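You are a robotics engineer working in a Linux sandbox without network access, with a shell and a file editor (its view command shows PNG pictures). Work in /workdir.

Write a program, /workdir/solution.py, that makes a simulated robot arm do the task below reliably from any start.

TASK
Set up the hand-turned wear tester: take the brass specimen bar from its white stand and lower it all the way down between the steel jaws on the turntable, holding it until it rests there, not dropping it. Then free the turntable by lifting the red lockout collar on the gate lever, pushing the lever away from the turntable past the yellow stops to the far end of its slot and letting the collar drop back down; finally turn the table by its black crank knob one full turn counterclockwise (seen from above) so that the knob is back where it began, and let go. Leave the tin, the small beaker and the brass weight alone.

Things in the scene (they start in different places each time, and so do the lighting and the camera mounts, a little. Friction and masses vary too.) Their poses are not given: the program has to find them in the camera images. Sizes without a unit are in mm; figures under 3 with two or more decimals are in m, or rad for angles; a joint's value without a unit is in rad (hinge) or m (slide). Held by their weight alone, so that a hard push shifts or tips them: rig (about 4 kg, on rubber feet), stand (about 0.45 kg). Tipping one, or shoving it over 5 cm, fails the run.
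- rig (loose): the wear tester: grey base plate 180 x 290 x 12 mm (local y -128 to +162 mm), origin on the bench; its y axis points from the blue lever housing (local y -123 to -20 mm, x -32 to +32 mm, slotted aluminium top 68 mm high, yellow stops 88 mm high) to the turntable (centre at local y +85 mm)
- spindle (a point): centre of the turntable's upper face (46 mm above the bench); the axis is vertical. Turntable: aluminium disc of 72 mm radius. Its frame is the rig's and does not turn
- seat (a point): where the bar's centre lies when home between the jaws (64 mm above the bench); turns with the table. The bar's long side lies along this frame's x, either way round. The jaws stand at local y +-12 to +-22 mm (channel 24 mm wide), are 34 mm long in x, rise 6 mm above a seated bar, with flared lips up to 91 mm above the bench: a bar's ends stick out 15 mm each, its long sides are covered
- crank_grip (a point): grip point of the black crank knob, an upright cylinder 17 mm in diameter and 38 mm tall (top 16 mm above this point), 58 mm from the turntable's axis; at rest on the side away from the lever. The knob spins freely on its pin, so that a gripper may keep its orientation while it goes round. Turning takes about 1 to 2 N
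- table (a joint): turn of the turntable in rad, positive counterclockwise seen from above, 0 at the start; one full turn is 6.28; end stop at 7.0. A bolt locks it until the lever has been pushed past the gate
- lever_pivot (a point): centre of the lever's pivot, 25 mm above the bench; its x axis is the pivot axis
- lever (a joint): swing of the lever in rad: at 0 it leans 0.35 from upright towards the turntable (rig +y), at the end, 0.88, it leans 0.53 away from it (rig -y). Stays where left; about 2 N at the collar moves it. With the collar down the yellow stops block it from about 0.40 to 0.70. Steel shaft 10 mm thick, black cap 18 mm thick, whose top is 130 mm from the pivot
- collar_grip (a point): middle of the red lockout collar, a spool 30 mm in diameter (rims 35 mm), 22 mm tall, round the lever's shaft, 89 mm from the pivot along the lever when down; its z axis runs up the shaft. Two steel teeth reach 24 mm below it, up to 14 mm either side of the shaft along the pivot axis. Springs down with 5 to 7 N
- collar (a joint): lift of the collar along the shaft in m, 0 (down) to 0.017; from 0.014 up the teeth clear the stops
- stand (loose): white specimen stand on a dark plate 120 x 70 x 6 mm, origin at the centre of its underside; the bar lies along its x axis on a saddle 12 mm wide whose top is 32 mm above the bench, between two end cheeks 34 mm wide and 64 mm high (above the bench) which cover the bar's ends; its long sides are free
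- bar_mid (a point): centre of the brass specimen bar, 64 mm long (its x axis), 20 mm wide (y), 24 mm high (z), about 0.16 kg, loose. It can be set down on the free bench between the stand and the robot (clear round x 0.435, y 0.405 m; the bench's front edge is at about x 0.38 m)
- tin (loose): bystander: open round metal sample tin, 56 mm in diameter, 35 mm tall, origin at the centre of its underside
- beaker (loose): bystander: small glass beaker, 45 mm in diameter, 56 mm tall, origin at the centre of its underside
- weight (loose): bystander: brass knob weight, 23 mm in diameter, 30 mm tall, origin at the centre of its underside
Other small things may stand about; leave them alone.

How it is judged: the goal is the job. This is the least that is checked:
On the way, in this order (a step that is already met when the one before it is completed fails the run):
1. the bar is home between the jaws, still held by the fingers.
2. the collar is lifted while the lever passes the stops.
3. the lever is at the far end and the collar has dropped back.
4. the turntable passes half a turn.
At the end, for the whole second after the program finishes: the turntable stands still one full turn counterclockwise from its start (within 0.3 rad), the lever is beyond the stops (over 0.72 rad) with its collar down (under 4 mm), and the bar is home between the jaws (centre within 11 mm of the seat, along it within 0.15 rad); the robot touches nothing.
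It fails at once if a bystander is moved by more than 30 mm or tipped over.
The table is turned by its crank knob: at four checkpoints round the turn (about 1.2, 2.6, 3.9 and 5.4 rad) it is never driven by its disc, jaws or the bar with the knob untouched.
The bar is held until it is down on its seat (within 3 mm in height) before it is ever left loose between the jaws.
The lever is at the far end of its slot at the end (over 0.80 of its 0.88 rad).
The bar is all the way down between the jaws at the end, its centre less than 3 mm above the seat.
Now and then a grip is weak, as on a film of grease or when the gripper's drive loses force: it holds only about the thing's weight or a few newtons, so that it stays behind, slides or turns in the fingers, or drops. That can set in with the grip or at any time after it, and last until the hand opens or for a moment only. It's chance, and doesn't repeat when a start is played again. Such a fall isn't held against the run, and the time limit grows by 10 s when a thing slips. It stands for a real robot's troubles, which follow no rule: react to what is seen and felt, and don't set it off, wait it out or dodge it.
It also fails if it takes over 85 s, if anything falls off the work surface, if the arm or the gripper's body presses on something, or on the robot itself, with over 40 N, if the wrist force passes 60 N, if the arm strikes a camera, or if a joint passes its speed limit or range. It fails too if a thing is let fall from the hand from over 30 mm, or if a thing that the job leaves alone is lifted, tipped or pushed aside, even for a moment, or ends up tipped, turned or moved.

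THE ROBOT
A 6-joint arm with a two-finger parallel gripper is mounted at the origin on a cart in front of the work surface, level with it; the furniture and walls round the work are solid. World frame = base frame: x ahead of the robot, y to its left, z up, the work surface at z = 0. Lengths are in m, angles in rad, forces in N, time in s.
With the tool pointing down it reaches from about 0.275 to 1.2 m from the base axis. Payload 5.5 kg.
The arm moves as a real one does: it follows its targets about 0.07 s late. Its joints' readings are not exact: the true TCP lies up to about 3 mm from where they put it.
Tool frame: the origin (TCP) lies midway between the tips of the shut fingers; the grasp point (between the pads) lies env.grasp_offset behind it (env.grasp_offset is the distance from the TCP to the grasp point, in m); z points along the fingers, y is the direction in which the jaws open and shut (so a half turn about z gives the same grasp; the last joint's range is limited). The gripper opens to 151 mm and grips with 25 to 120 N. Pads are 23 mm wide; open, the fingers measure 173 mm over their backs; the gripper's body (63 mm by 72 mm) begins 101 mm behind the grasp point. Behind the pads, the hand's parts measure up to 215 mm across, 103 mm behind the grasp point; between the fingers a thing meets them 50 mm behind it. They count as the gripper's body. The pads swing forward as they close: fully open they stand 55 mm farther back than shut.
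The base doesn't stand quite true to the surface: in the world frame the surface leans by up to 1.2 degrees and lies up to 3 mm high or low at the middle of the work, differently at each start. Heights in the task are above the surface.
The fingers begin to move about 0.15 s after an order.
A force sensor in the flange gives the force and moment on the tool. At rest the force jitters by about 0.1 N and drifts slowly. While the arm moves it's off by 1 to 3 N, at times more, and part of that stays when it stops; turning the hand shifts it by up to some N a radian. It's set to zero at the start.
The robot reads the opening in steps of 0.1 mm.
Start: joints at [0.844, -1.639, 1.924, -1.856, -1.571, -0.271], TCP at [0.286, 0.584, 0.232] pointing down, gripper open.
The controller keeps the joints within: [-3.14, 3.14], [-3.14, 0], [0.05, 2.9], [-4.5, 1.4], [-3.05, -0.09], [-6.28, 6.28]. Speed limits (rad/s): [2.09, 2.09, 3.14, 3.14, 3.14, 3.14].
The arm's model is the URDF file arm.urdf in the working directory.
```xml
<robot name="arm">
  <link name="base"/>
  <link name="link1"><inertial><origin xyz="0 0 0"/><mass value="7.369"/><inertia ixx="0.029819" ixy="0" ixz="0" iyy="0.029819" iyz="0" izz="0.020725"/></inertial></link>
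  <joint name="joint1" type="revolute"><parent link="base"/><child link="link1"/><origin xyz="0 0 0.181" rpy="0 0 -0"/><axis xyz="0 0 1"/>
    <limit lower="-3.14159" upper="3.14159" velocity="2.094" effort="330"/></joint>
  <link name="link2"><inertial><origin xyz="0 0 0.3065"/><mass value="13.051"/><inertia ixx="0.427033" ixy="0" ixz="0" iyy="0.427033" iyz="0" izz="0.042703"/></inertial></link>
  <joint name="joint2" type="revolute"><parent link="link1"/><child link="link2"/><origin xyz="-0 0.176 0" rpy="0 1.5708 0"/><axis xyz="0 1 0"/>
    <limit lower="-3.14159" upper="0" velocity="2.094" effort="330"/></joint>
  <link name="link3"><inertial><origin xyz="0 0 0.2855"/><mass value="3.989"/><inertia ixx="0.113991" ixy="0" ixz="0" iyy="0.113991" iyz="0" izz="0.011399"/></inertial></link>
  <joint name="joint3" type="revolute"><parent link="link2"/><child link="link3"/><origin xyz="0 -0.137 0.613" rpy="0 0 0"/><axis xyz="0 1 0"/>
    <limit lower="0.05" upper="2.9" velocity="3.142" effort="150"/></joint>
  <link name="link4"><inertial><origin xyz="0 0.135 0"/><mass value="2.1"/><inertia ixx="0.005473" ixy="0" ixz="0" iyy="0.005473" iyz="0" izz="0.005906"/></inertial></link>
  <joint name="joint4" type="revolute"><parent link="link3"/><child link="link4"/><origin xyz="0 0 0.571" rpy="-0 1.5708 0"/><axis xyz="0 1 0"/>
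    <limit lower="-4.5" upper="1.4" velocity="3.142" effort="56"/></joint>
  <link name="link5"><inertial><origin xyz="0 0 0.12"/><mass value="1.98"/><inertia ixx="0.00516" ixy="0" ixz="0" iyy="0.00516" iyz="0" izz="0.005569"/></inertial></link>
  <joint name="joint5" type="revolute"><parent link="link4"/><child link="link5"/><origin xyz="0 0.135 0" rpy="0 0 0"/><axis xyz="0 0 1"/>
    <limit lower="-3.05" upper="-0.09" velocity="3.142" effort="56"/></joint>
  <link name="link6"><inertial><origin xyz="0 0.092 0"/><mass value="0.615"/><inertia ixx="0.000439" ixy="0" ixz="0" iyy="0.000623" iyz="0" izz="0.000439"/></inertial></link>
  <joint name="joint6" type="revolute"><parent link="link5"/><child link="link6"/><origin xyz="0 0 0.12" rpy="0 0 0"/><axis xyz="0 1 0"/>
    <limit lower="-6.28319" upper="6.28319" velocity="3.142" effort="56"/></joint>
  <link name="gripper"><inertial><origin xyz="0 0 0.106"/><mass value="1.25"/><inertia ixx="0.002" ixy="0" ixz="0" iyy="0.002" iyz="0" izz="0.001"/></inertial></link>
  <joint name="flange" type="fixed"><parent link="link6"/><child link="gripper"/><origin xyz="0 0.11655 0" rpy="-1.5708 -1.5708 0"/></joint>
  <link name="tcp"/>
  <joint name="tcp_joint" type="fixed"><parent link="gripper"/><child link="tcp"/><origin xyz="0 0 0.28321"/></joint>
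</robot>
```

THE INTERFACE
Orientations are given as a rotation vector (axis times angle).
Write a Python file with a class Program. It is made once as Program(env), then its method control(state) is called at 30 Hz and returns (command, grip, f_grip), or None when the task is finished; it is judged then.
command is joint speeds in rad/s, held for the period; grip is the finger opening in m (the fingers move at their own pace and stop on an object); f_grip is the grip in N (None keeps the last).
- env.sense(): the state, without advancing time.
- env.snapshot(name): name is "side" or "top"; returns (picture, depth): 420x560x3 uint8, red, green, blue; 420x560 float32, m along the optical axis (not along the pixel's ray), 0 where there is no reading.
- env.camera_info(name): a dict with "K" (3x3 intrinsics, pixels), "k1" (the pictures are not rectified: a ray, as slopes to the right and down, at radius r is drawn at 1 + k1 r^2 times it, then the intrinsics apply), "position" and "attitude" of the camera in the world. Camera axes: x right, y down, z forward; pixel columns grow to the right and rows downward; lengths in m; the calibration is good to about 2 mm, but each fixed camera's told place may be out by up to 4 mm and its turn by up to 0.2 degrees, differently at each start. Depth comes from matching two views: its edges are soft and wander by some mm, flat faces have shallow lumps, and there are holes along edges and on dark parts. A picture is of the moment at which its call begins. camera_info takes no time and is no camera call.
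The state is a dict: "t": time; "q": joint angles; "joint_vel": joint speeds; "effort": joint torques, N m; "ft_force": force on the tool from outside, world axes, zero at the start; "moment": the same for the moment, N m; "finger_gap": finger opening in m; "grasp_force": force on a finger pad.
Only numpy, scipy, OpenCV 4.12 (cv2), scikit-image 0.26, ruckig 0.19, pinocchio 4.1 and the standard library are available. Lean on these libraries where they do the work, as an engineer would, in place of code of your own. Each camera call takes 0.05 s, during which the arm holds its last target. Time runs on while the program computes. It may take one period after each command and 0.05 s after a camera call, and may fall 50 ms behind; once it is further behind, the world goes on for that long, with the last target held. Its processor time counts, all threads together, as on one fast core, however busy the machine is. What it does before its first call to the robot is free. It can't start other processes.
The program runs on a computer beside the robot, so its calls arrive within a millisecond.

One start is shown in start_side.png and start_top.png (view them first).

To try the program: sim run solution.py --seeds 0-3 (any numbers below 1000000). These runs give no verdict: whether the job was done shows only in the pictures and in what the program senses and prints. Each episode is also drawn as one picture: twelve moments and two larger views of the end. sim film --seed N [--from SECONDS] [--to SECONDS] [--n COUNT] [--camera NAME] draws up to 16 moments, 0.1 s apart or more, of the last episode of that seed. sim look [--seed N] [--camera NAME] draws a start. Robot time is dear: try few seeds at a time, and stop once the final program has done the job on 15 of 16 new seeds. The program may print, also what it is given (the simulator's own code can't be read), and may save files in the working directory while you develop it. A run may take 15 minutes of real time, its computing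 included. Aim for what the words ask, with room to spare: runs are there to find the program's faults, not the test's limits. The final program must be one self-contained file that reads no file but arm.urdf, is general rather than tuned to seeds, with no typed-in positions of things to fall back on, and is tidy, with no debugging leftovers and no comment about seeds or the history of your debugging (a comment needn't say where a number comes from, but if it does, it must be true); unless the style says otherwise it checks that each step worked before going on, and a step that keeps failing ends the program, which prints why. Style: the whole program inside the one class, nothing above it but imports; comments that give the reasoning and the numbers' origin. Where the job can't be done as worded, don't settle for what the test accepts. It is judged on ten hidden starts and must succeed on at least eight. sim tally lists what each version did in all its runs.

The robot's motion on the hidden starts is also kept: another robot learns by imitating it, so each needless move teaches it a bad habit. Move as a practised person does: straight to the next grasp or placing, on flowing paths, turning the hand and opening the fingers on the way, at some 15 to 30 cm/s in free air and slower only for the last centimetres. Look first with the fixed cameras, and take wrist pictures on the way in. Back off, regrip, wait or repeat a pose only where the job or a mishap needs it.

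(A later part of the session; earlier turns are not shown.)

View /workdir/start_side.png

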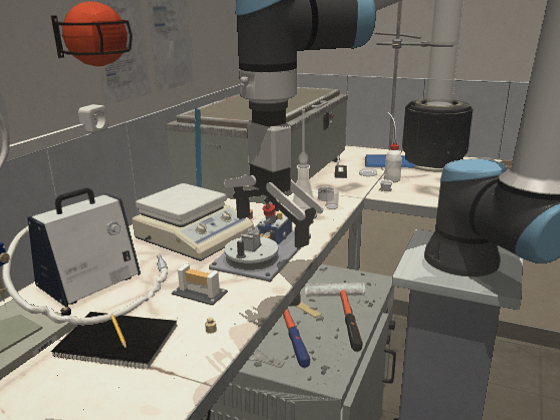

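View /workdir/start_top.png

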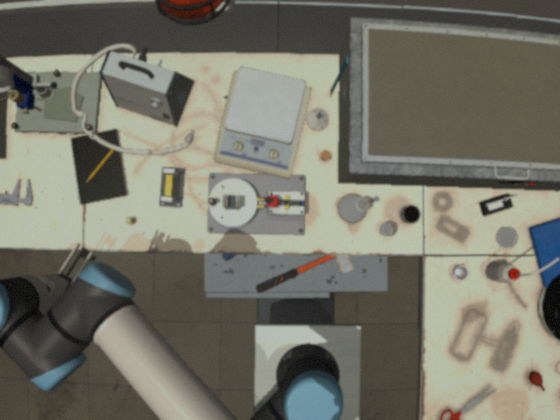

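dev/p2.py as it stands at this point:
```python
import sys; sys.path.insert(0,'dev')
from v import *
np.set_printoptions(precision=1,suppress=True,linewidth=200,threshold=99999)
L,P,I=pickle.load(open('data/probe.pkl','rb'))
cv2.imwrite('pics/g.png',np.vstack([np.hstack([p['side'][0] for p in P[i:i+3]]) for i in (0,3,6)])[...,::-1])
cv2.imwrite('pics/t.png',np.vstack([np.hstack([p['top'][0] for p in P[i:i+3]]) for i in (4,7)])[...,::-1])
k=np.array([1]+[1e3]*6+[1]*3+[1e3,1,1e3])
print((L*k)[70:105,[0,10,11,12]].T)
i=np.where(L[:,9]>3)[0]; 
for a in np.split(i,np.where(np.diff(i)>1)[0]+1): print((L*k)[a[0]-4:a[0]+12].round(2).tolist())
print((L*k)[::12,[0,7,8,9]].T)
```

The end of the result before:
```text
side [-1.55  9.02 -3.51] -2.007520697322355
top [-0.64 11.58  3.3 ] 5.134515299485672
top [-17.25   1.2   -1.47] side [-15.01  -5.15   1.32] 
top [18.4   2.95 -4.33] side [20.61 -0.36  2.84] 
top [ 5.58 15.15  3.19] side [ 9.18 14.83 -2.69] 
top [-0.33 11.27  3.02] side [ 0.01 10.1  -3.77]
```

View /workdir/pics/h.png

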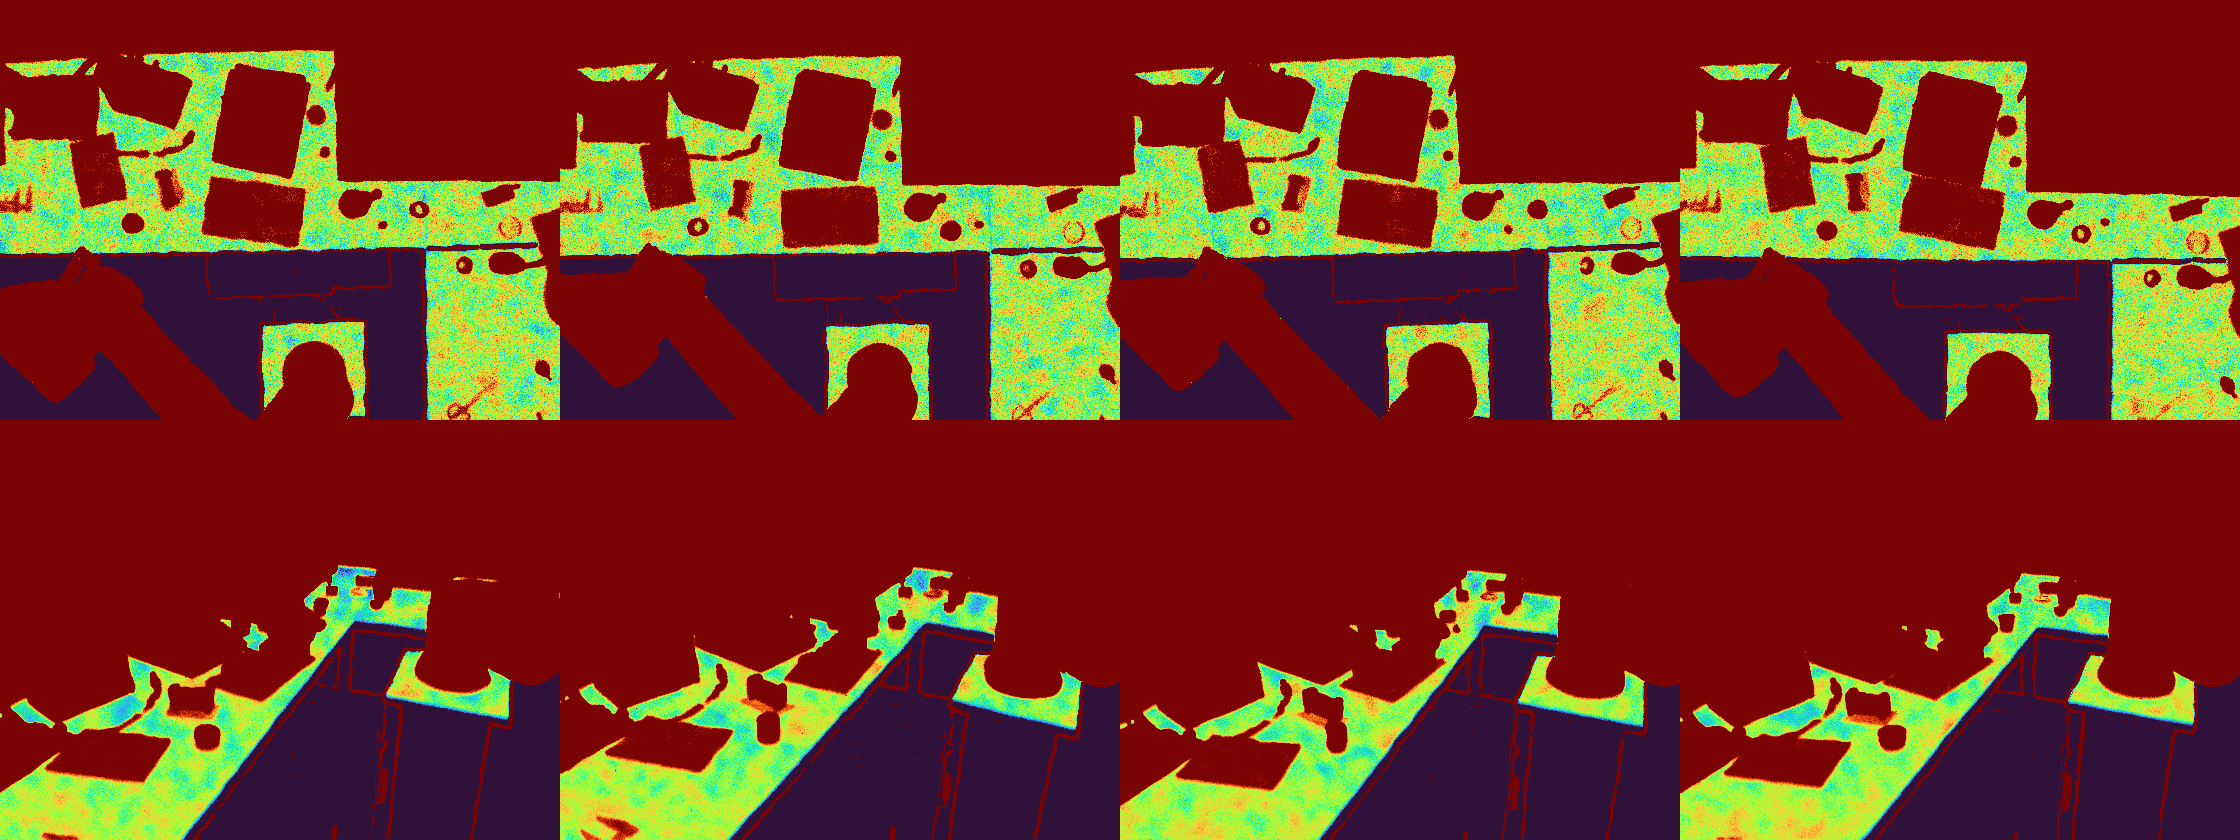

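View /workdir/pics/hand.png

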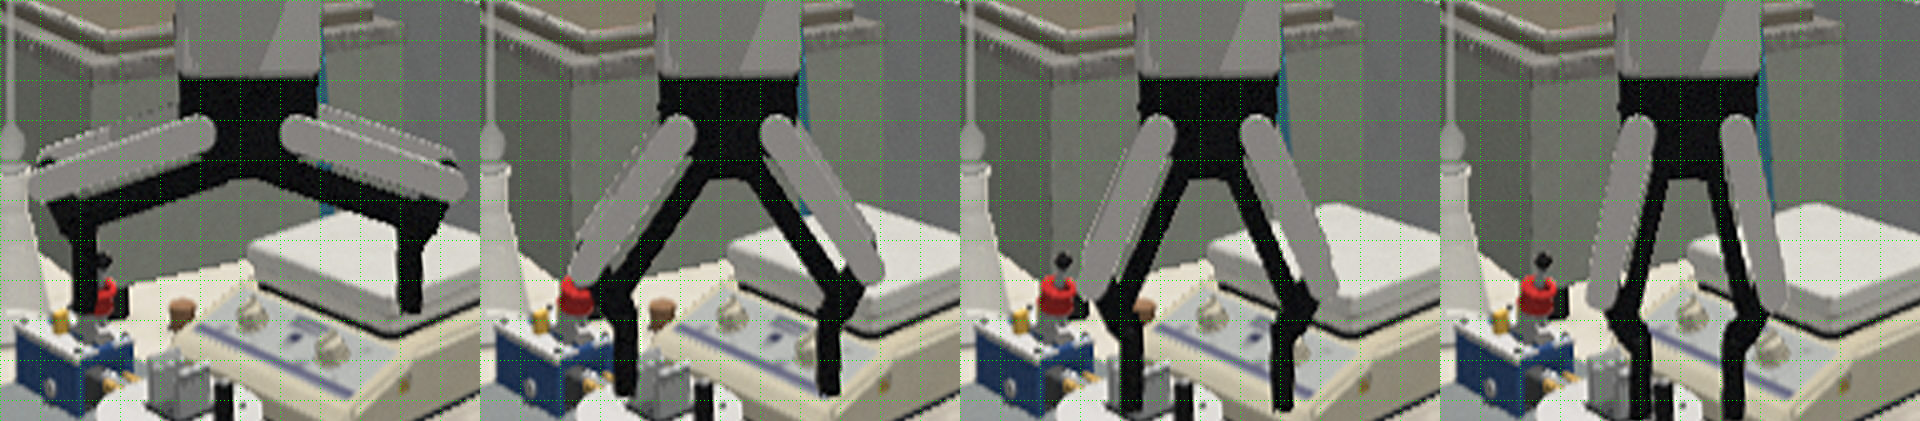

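```bash
cd /workdir; cat > dev/see.py <<'E'
    # ------------------------------------------------------------------ seeing

    def level_camera(self, name, depth):
        """Fit the bench in this camera's own depth and put the camera in the bench frame, which
        cancels its height and tilt errors. Returns the plane (slope x, slope y, height at SPOT)."""
        info = self.env.camera_info(name)
        lens = np.array([info["k1"], 0, 0, 0.0])
        pixels = np.indices(depth.shape)[::-1].reshape(2, -1).T.astype(np.float32)
        slopes = cv2.undistortPoints(pixels[:, None], info["K"], lens).reshape(*depth.shape, 2)
        rays = np.dstack([slopes, np.ones_like(depth)])
        turn = Rotation.from_rotvec(info["attitude"]).as_matrix()
        p = (rays * depth[..., None])[::2, ::2].reshape(-1, 3) @ turn.T + info["position"] - self.SPOT
        p = p[(p[:, 0] > -0.035) & (p[:, 0] < 0.45) & (abs(p[:, 1] + 0.15) < 0.55) & (abs(p[:, 2]) < 0.025)]
        terms, flat = np.c_[p[:, :2], np.ones(len(p))], np.ones(len(p), bool)
        for band in (0.012, 0.008, 0.006, 0.005, 0.005):   # sheds the things that lie on the bench
            plane = np.linalg.lstsq(terms[flat], p[flat, 2], rcond=None)[0]
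            flat = abs(terms @ plane - p[:, 2]) < band
        to_bench = self.bench_frame(plane).inverse()
        turn = to_bench.rotation @ turn
        self.cameras[name] = dict(K=info["K"], lens=lens, turn=turn, at=to_bench.act(info["position"]),
                                  rays=(rays.reshape(-1, 3) @ turn.T).reshape(rays.shape).astype(np.float32))
        return plane

    def bench_frame(self, plane):
        turn = pin.exp3(np.array([plane[1], -plane[0], 0]))
        return pin.SE3(turn, self.SPOT + [0, 0, plane[2]] - turn @ self.SPOT)

    def cloud(self, name, depth):
        """The bench-frame point of each pixel; holes are put far below the bench."""
        camera = self.cameras[name]
        return camera["rays"] * np.where(depth > 0, depth, 9)[..., None] + camera["at"].astype(np.float32)

    def sample(self, image, points):
        """What an image from the top camera shows at these bench-frame points."""
        camera = self.cameras["top"]
        c = (points - camera["at"]) @ camera["turn"]
        slope = c[..., :2] / c[..., 2:]
        slope = slope * (1 + camera["lens"][0] * (slope ** 2).sum(-1, keepdims=True))
        pixel = slope * np.diag(camera["K"])[:2] + camera["K"][:2, 2]
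        return cv2.remap(image, pixel.astype(np.float32), None, cv2.INTER_CUBIC)

    def edge_offsets(self, grey, points, normals):
        """How far along each normal (within 8 mm) the sharpest step in brightness lies."""
        steps = np.linspace(-0.008, 0.008, 65)
        profile = self.sample(grey, points[:, None] + steps[:, None] * normals[:, None])
        return steps[abs(ndimage.gaussian_filter1d(profile, 4, order=1, mode="nearest")).argmax(1)]

    def survey(self):
        """Bench, obstacles and rig, from the fixed cameras while the arm is still out of the way."""
        picture, depth = self.env.snapshot("top")
        side_depth = self.env.snapshot("side")[1]
        # The top camera faces the bench squarely, so its plane counts for more.
        plane = 0.7 * self.level_camera("top", depth) + 0.3 * self.level_camera("side", side_depth)
        self.bench = self.bench_frame(plane)
        cloud = self.cloud("top", cv2.medianBlur(depth, 3))
        near = (cloud[..., 0] > self.EDGE) & (np.linalg.norm(cloud[..., :2] - self.SPOT[:2], axis=2) < 0.6)
        # Red over blue of the bare bench, nearly white: the colour of today's light.
        tint = np.median(picture[near & (abs(cloud[..., 2]) < 0.004)], axis=0)
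        self.tint = tint[0] / tint[2]
        self.find_rig(picture, cloud, near)
        bar = self.find_bar(picture, depth)
        if bar is None:
            raise self.Failure("the bar is not to be seen")
        # Obstacles: a column of points under everything that stands up, except the bar itself.
        tops = cloud[near & (cloud[..., 2] > 0.008) & (cloud[..., 2] < 0.3)]
        tops = tops[np.linalg.norm(tops[:, :2] - (self.spindle[:2] + bar[:2]) / 2, axis=1) < 0.35]
        local = (tops - bar[:3]) @ self.yawed(bar[3])
        own = (abs(local[:, 0]) < self.BAR[0] / 2) & (abs(local[:, 1]) < self.BAR[1])
        tops[own, 2] = np.minimum(tops[own, 2], bar[2] - self.BAR[2] / 2)
        columns = np.vstack([tops[tops[:, 2] > drop] - [0, 0, drop] for drop in np.arange(0, 0.1, 0.01)])
        self.obstacles = cKDTree(columns, balanced_tree=False)
        return bar

    def find_rig(self, picture, cloud, near):
        """Sets spindle (the disc's centre) and heading (the direction of the rig's y axis)."""
        # Roughly: the place where a disc of the turntable's size is filled at its height.
        cell = 0.004
        level = cloud[near & (abs(cloud[..., 2] - self.DISC_TOP) < 0.007)]
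        corner = level[:, :2].min(0)
        index = np.rint((level[:, :2] - corner) / cell).astype(int)
        filled = np.zeros(index.max(0) + 1, np.float32)
        filled[tuple(index.T)] = 1
        r = np.hypot(*np.mgrid[-24:25, -24:25]) * cell
        inside, outside = r < self.DISC_RADIUS, (r > self.DISC_RADIUS) & (r < self.DISC_RADIUS + 0.02)
        score = cv2.filter2D(filled, -1, inside / inside.sum() - outside / outside.sum(),
                             borderType=cv2.BORDER_CONSTANT)
        if score.max() < 0.5:
            raise self.Failure("the turntable is not to be seen")
        centre = np.r_[corner + cell * np.array(np.unravel_index(score.argmax(), score.shape)), self.DISC_TOP]
        # Exactly: its rim in the picture, where edges do not wander as they do in depth.
        grey = picture.mean(2, dtype=np.float32)
        angles = np.linspace(0, 2 * np.pi, 120, endpoint=False)
        normals = np.c_[np.cos(angles), np.sin(angles), 0 * angles]
        for _ in range(2):
            off = self.edge_offsets(grey, centre + self.DISC_RADIUS * normals, normals)
            centre[:2] += least_squares(lambda u: normals[:, :2] @ u[:2] + u[2] - off, np.zeros(3),
                                        loss="cauchy", f_scale=0.0005).x[:2]
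        self.spindle = centre
        collar = self.red_points(picture, cloud)
        if len(collar) < 20:
            raise self.Failure("the red collar is not to be seen")
        away = centre - collar.mean(0)
        self.heading = np.arctan2(away[1], away[0])
        # The plate's long edges refine that. Only their slope is used: shadows shift them sideways.
        along, slopes = np.linspace(-0.195, 0.06, 40), []
        for side in (-1, 1):
            edge = np.array([self.on_rig(0.09 * side, y, 0.012) for y in along])
            off = self.edge_offsets(grey, edge, np.tile(self.yawed(self.heading)[:, 1], (len(edge), 1)))
            slopes.append(stats.siegelslopes(off, along)[0])
        self.heading += np.median(slopes + [0.0])

    def on_rig(self, x, y, z):
        """A point given along the rig's axes from the spindle, and by its height above the bench."""
        return self.yawed(self.heading) @ [y, -x, z] + self.spindle * [1, 1, 0]

    def red_points(self, picture, cloud):
        """The collar: the only red thing at its height this near the spindle."""
        p = cloud[picture[..., 0] > 2.0 * picture[..., 1:].max(2) + 15]
        return p[(abs(p[:, 2] - 0.12) < 0.045) & (np.linalg.norm(p[:, :2] - self.spindle[:2], axis=1) < 0.24)]

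    def find_bar(self, picture, depth, held_at=None):
        """The bar's (x, y, z, yaw) in a top picture, or None. held_at is its pose if roughly known."""
        red, green, blue = cv2.split(picture.astype(np.float32))
        brass = red - self.tint * blue   # zero on anything white, grey or black, in light or shade
        if held_at is not None:
            return self.fit_bar(brass, held_at)[1]
        cloud = self.cloud("top", depth)
        mask = (brass > 0.35 * red + 8) & (green > 0.55 * red) & (cloud[..., 2] > 0.008) & (cloud[..., 2] < 0.13)
        count, labels, boxes, _ = cv2.connectedComponentsWithStats(cv2.dilate(mask.astype(np.uint8), None))
        fits = []
        for label in range(1, count):
            if not 120 < boxes[label, cv2.CC_STAT_AREA] < 700:   # the bar covers about 170 pixels
                continue
            p = cloud[mask & (labels == label)]
            spread, axes = np.linalg.eigh(np.cov(p[:, :2].T))
            if spread[1] > 0.012 ** 2 and np.linalg.norm(p.mean(0) - self.SPOT) < 0.5:
                height = max(np.percentile(p[:, 2], 70) - self.BAR[2] / 2, self.BAR[2] / 2)
                fits.append(self.fit_bar(brass, np.r_[p[:, :2].mean(0), height, np.arctan2(axes[1, 1], axes[0, 1])]))
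        return min(fits, key=lambda fit: fit[0])[1] if fits else None

    def fit_bar(self, brass, guess):
        """Fit the blurred outline of the bar's top face, and of the darker side that the camera
        also sees, to the brass image. Returns (share left unexplained, pose or None)."""
        top = guess[:3] + [0, 0, self.BAR[2] / 2]
        grid = np.dstack([*np.mgrid[-0.048:0.049:0.002, -0.028:0.029:0.002], np.zeros((49, 29))])
        grid = grid @ self.yawed(guess[3]).T
        seen = np.maximum(self.sample(brass, top + grid).ravel(), 0)
        sight = self.cameras["top"]["at"] - top
        foot = sight * [1, 1, 0] / sight[2] * self.BAR[2]   # where the underside appears, seen at the top's level

        def misfit(u):
            faces = []
            for part in (0, 0.5, 1):
                p = (grid.reshape(-1, 3) - [u[0], u[1], 0] - part * foot) @ self.yawed(guess[3] + u[2])
                faces.append(special.ndtr((self.BAR[:2] / 2 - abs(p[:, :2])) / 0.0025).prod(1))
            basis = np.c_[faces[0], np.max(faces, 0) - faces[0]]
            return basis @ nnls(basis, seen)[0] - seen

        middle = seen ** 2 @ grid.reshape(-1, 3) / (seen @ seen + 1)
        fit = least_squares(misfit, [middle[0], middle[1], 0], x_scale=[1, 1, 30], max_nfev=8, ftol=1e-3)
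        left = (2 * fit.cost + 1e4) / (seen @ seen + 1e4)   # the constant rejects a blank picture
        return left, (guess + [fit.x[0], fit.x[1], 0, fit.x[2]] if left < 0.25 else None)

    @staticmethod
    def yawed(angle):
        c, s = np.cos(angle), np.sin(angle)
        return np.array([[c, -s, 0], [s, c, 0], [0, 0, 1]])
E
cat > dev/t_see.py <<'E'
import numpy as np,cv2,pickle,glob,time,pinocchio as pin
from scipy import ndimage,special,stats
from scipy.optimize import least_squares,nnls
from scipy.spatial import cKDTree
from scipy.spatial.transform import Rotation
exec('''class P:
    SPOT=np.array([.435,.405,0]); EDGE=.38; BAR=np.array([.064,.02,.024]); DISC_TOP=.046; DISC_RADIUS=.072; Failure=Exception
'''+open('dev/see.py').read())
np.set_printoptions(precision=1,suppress=True,linewidth=200)
class Env:
    def __init__(s,d,i): s.d=d; s.i=i
    def snapshot(s,n): return s.d[n][s.i]
    def camera_info(s,n): return s.d[n+'_info']
ims=[]
for f in sorted(glob.glob('data/cap*')):
    d=pickle.load(open(f,'rb'))
    for i in range(3):
        p=P(); p.env=Env(d,i); p.cameras={}; t=time.process_time(); bar=p.survey(); t=time.process_time()-t
        pic,dep=d['top'][i]; C=p.cloud('top',dep); r=(p.red_points(pic,C)-p.on_rig(0,0,0))@p.yawed(p.heading)
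        L=(C.reshape(-1,3)-p.on_rig(0,0,0))@p.yawed(p.heading); k=L[np.hypot(L[:,0]-.058,L[:,1])<.005,2]
        red,g,b=cv2.split(pic.astype('f4'))
        print(round(t,2),p.spindle*1e3,round(p.heading,3),bar*1e3,round(p.fit_bar(red-p.tint*b,bar)[0],3),'red',np.percentile(r[:,:2],[2,98],axis=0).T.ravel()*1e3,np.median(r[:,2]).round(4),'knob',np.median(k).round(4))
    row=[]
    for z in (.046,.068,.09,.12):
        y,x=np.meshgrid(np.arange(-.22,.1,.0005),np.arange(-.08,.08,.0005))
        im=p.sample(pic,np.dstack([y,x,0*x+z])@p.yawed(p.heading).T+p.on_rig(0,0,0))[...,::-1].copy(); im[::40,::4]=(0,255,0); im[::4,::40]=(0,255,0)
        if z==.046: cv2.circle(im,(440,160),144,(0,0,255))
        row.append(im)
    ims.append(np.hstack([row[0],row[2],row[3]]))
cv2.imwrite('pics/o.png',np.vstack(ims))
E
OMP_NUM_THREADS=1 OPENBLAS_NUM_THREADS=1 python3 dev/t_see.py
```

View /workdir/pics/o.png

```text
0.13 [493.9 242.7  46. ] 1.412 [  555.7   427.4    43.  -2908.1] 0.012 red [-140.8 -114.6  -13.7   14.4] 0.1221 knob 0.0848
0.12 [493.9 242.8  46. ] 1.415 [  555.5   427.     44.9 -2905. ] 0.013 red [-140.5 -114.8  -12.7   14.4] 0.1241 knob 0.0813
0.11 [494.  242.8  46. ] 1.416 [  555.7   427.2    44.2 -2907.4] 0.012 red [-140.9 -114.   -13.3   15.1] 0.123 knob 0.0851
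0.11 [476.5 206.5  46. ] 1.603 [ 534.3  408.9   43.7 2932.4] 0.009 red [-138.1 -110.7  -12.8   13.2] 0.1265 knob 0.0867
0.1 [476.5 206.3  46. ] 1.602 [ 534.2  408.7   44.1 2934.5] 0.009 red [-137.8 -109.3  -13.3   12.7] 0.1238 knob 0.0877
0.1 [476.6 206.3  46. ] 1.602 [ 534.4  409.    43.  2934.7] 0.009 red [-135.  -109.3  -13.2   12.7] 0.1234 knob 0.0854
0.11 [505.5 211.8  46. ] 1.404 [ 560.8  423.3   41.  2860.4] 0.01 red [-140.9 -112.5  -12.9   12.2] 0.1254 knob 0.0841
0.11 [505.6 211.9  46. ] 1.404 [ 560.6  422.8   43.2 2858.4] 0.01 red [-140.6 -113.8  -12.6   11.9] 0.1261 knob 0.085
0.11 [505.5 211.9  46. ] 1.403 [ 560.6  423.1   41.7 2859.2] 0.009 red [-140.4 -112.6  -12.9   12.2] 0.127 knob 0.0846
0.12 [526.5 209.7  46. ] 1.36 [  570.8   428.7    42.5 -3031.6] 0.009 red [-136.9 -107.4  -15.2   11.9] 0.122 knob 0.0827
0.11 [526.6 209.7  46. ] 1.36 [  571.    429.1    40.9 -3031.2] 0.009 red [-136.8 -108.4  -14.7   12. ] 0.1207 knob 0.0822
0.11 [526.5 209.8  46. ] 1.359 [  570.8   428.8    42.5 -3030.7] 0.009 red [-136.2 -108.5  -15.1   11.2] 0.1228 knob 0.0854
```

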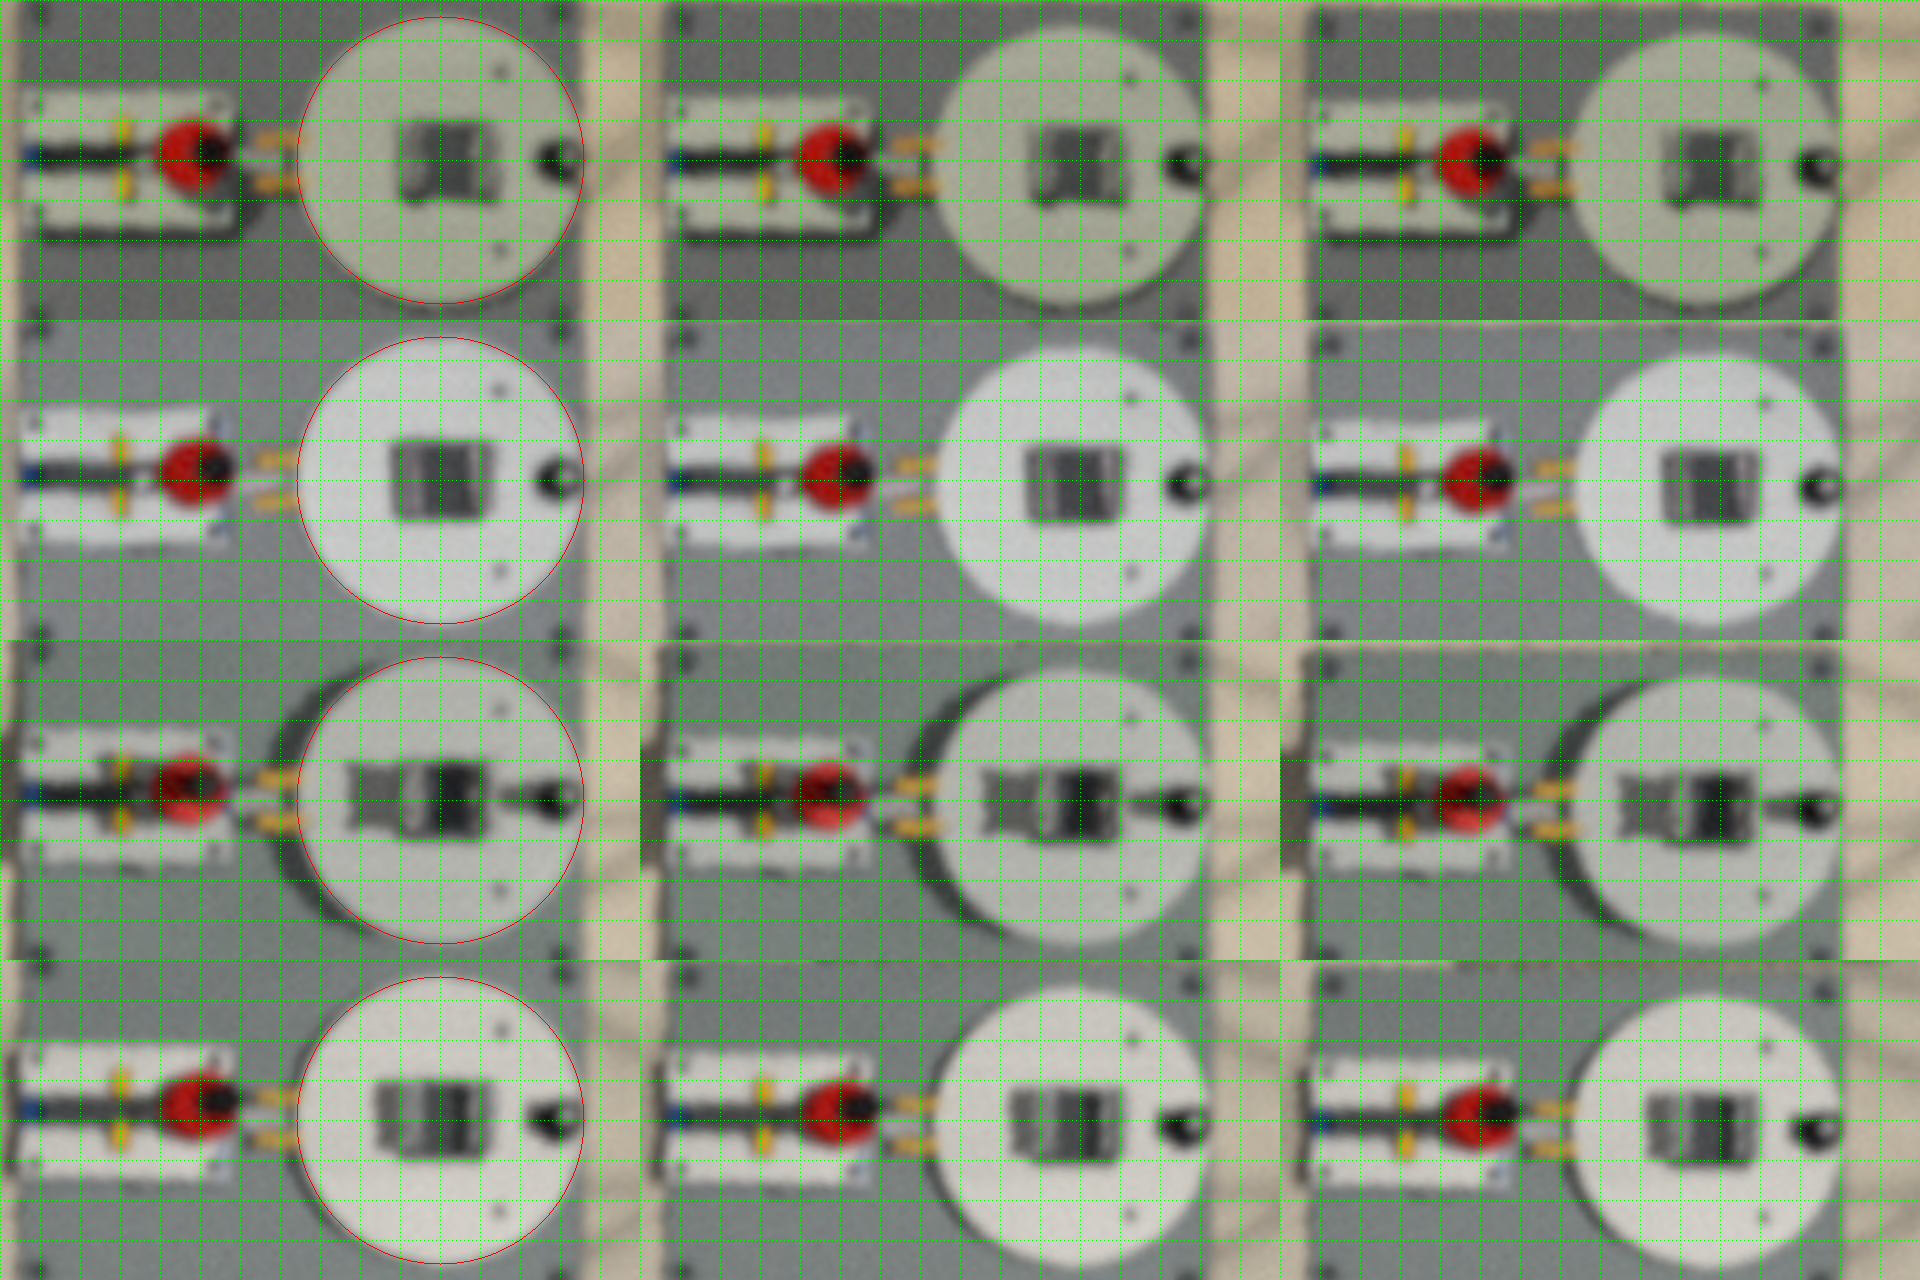

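```bash
cd /workdir; cat > dev/t2.py <<'E'
exec(open('dev/t_see.py').read().split('ims=[]')[0])
L,Pi,I=pickle.load(open('data/probe.pkl','rb'))
ds=[{'top':[Pi[0]['top']],'side':[Pi[2]['side']],'top_info':I['top'],'side_info':I['side']}]+[pickle.load(open(f,'rb')) for f in sorted(glob.glob('data/cap*'))[::3]]
out=[]
for d in ds:
    p=P(); p.env=Env(d,0); p.cameras={}; p.survey(); p.cameras['top']=p.cameras['side']; row=[]
    for x in (.032,0):
        y,z=np.meshgrid(np.arange(.18,-.14,-.0004)+1e-9,np.arange(.16,0,-.0004))
        im=p.sample(d['side'][0][0],np.dstack([y-.085,0*y+x,z])@p.yawed(p.heading).T+p.on_rig(0,0,0))[...,::-1].copy(); im[::50,::4]=(0,255,0); im[::4,::50]=(0,255,0); row.append(im)
    out.append(np.hstack(row))
cv2.imwrite('pics/o.png',np.vstack(out))
E
python3 dev/t2.py
```

View /workdir/pics/o.png

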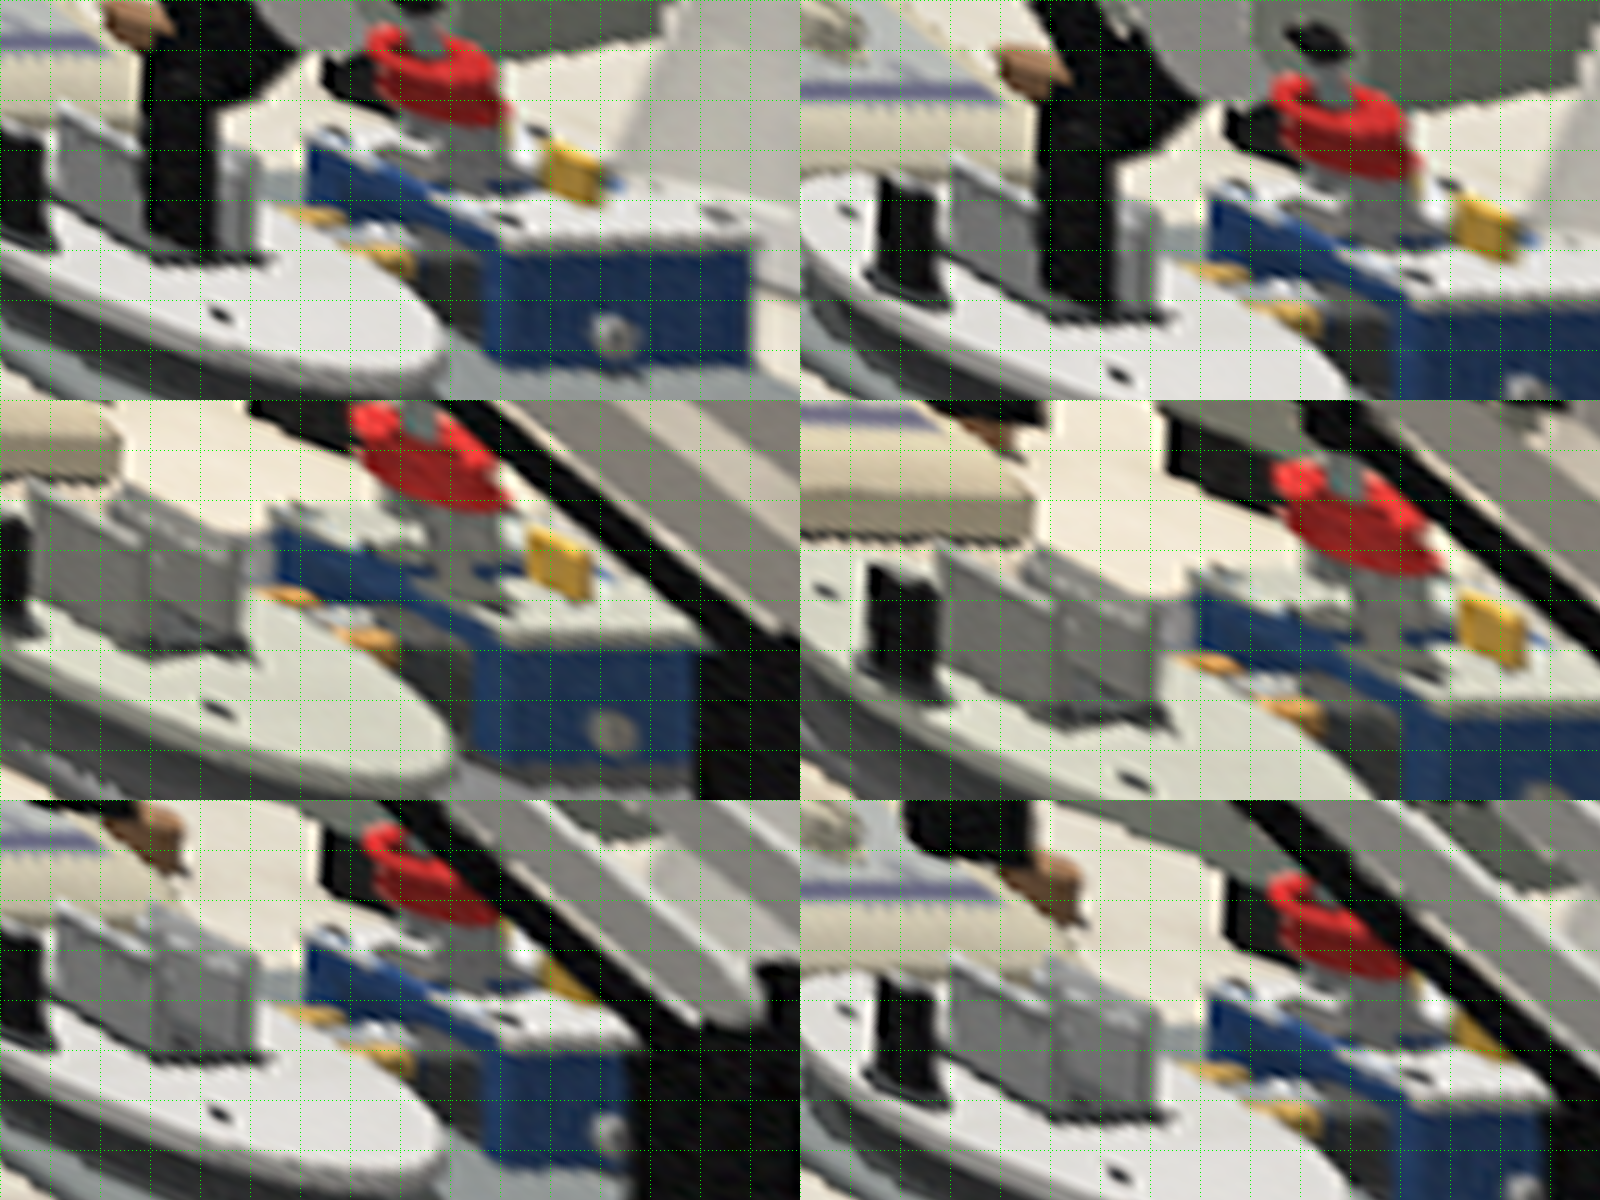

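```bash
cd /workdir; cat > dev/t3.py <<'E'
exec(open('dev/t_see.py').read().split('ims=[]')[0])
L,Pi,I=pickle.load(open('data/probe.pkl','rb'))
d={'top':[Pi[0]['top']],'side':[Pi[5]['side']],'top_info':I['top'],'side_info':I['side']}
p=P(); p.env=Env(d,0); p.cameras={}; p.survey()
for n in('top','side'):
    C=p.cloud(n,d[n][0][1]).reshape(-1,3); C=C[(C[:,0]>.38)&(C[:,0]<.59)&(C[:,1]<-.03)&(C[:,1]>-.35)]
    for z in np.arange(.05,.5,.04):
        q=C[(C[:,2]>z)&(C[:,2]<z+.04)]
        if len(q): print(n,round(z,2),len(q),np.percentile(q[:,:2],[5,50,95],axis=0).T.ravel()*1e3)
p.cameras['top']=p.cameras['side']
y,z=np.meshgrid(np.arange(.3,-.4,-.001),np.arange(.5,0,-.001))
im=p.sample(d['side'][0][0],np.dstack([0*y+.5,y,z]))[...,::-1].copy(); im[::50,::4]=(0,255,0); im[::4,::50]=(0,255,0)
cv2.imwrite('pics/o.png',np.hstack([im,cv2.resize(d['top'][0][0][165:265,300:420,::-1],None,fx=5,fy=5,interpolation=cv2.INTER_CUBIC)]))
E
python3 dev/t3.py
```

View /workdir/pics/o.png

```text
top 0.05 311 [ 473.9  529.8  574.7 -317.7 -118.8  -90.1]
top 0.09 330 [ 483.3  571.   575.8 -325.9 -131.   -82.9]
top 0.13 306 [ 492.4  573.   576.5 -332.9 -163.9  -83.4]
top 0.17 318 [ 495.1  573.2  576.9 -326.3 -153.5  -83.7]
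top 0.21 237 [ 500.4  573.3  577.6 -325.5 -164.9  -80.5]
top 0.25 913 [ 571.5  579.5  588.8 -337.  -216.8  -89.2]
top 0.29 15 [ 502.7  503.9  509.  -135.6 -126.9 -125.1]
top 0.33 5 [ 504.2  504.5  506.8 -131.9 -130.3 -128.2]
side 0.05 455 [ 469.8  514.5  572.6 -211.  -109.3  -88.3]
side 0.09 523 [ 484.5  568.3  584.  -220.7 -115.1  -75.1]
side 0.13 451 [ 492.8  570.4  582.6 -230.5 -125.9  -77.8]
side 0.17 401 [ 495.7  570.8  583.4 -247.3 -127.4  -79.2]
side 0.21 83 [ 502.5  572.6  587.7 -162.6  -90.5  -42.8]
side 0.25 3 [ 425.5  433.   472.1 -222.3  -87.1  -73.5]
side 0.37 1 [ 433.3  433.3  433.3 -314.6 -314.6 -314.6]
```

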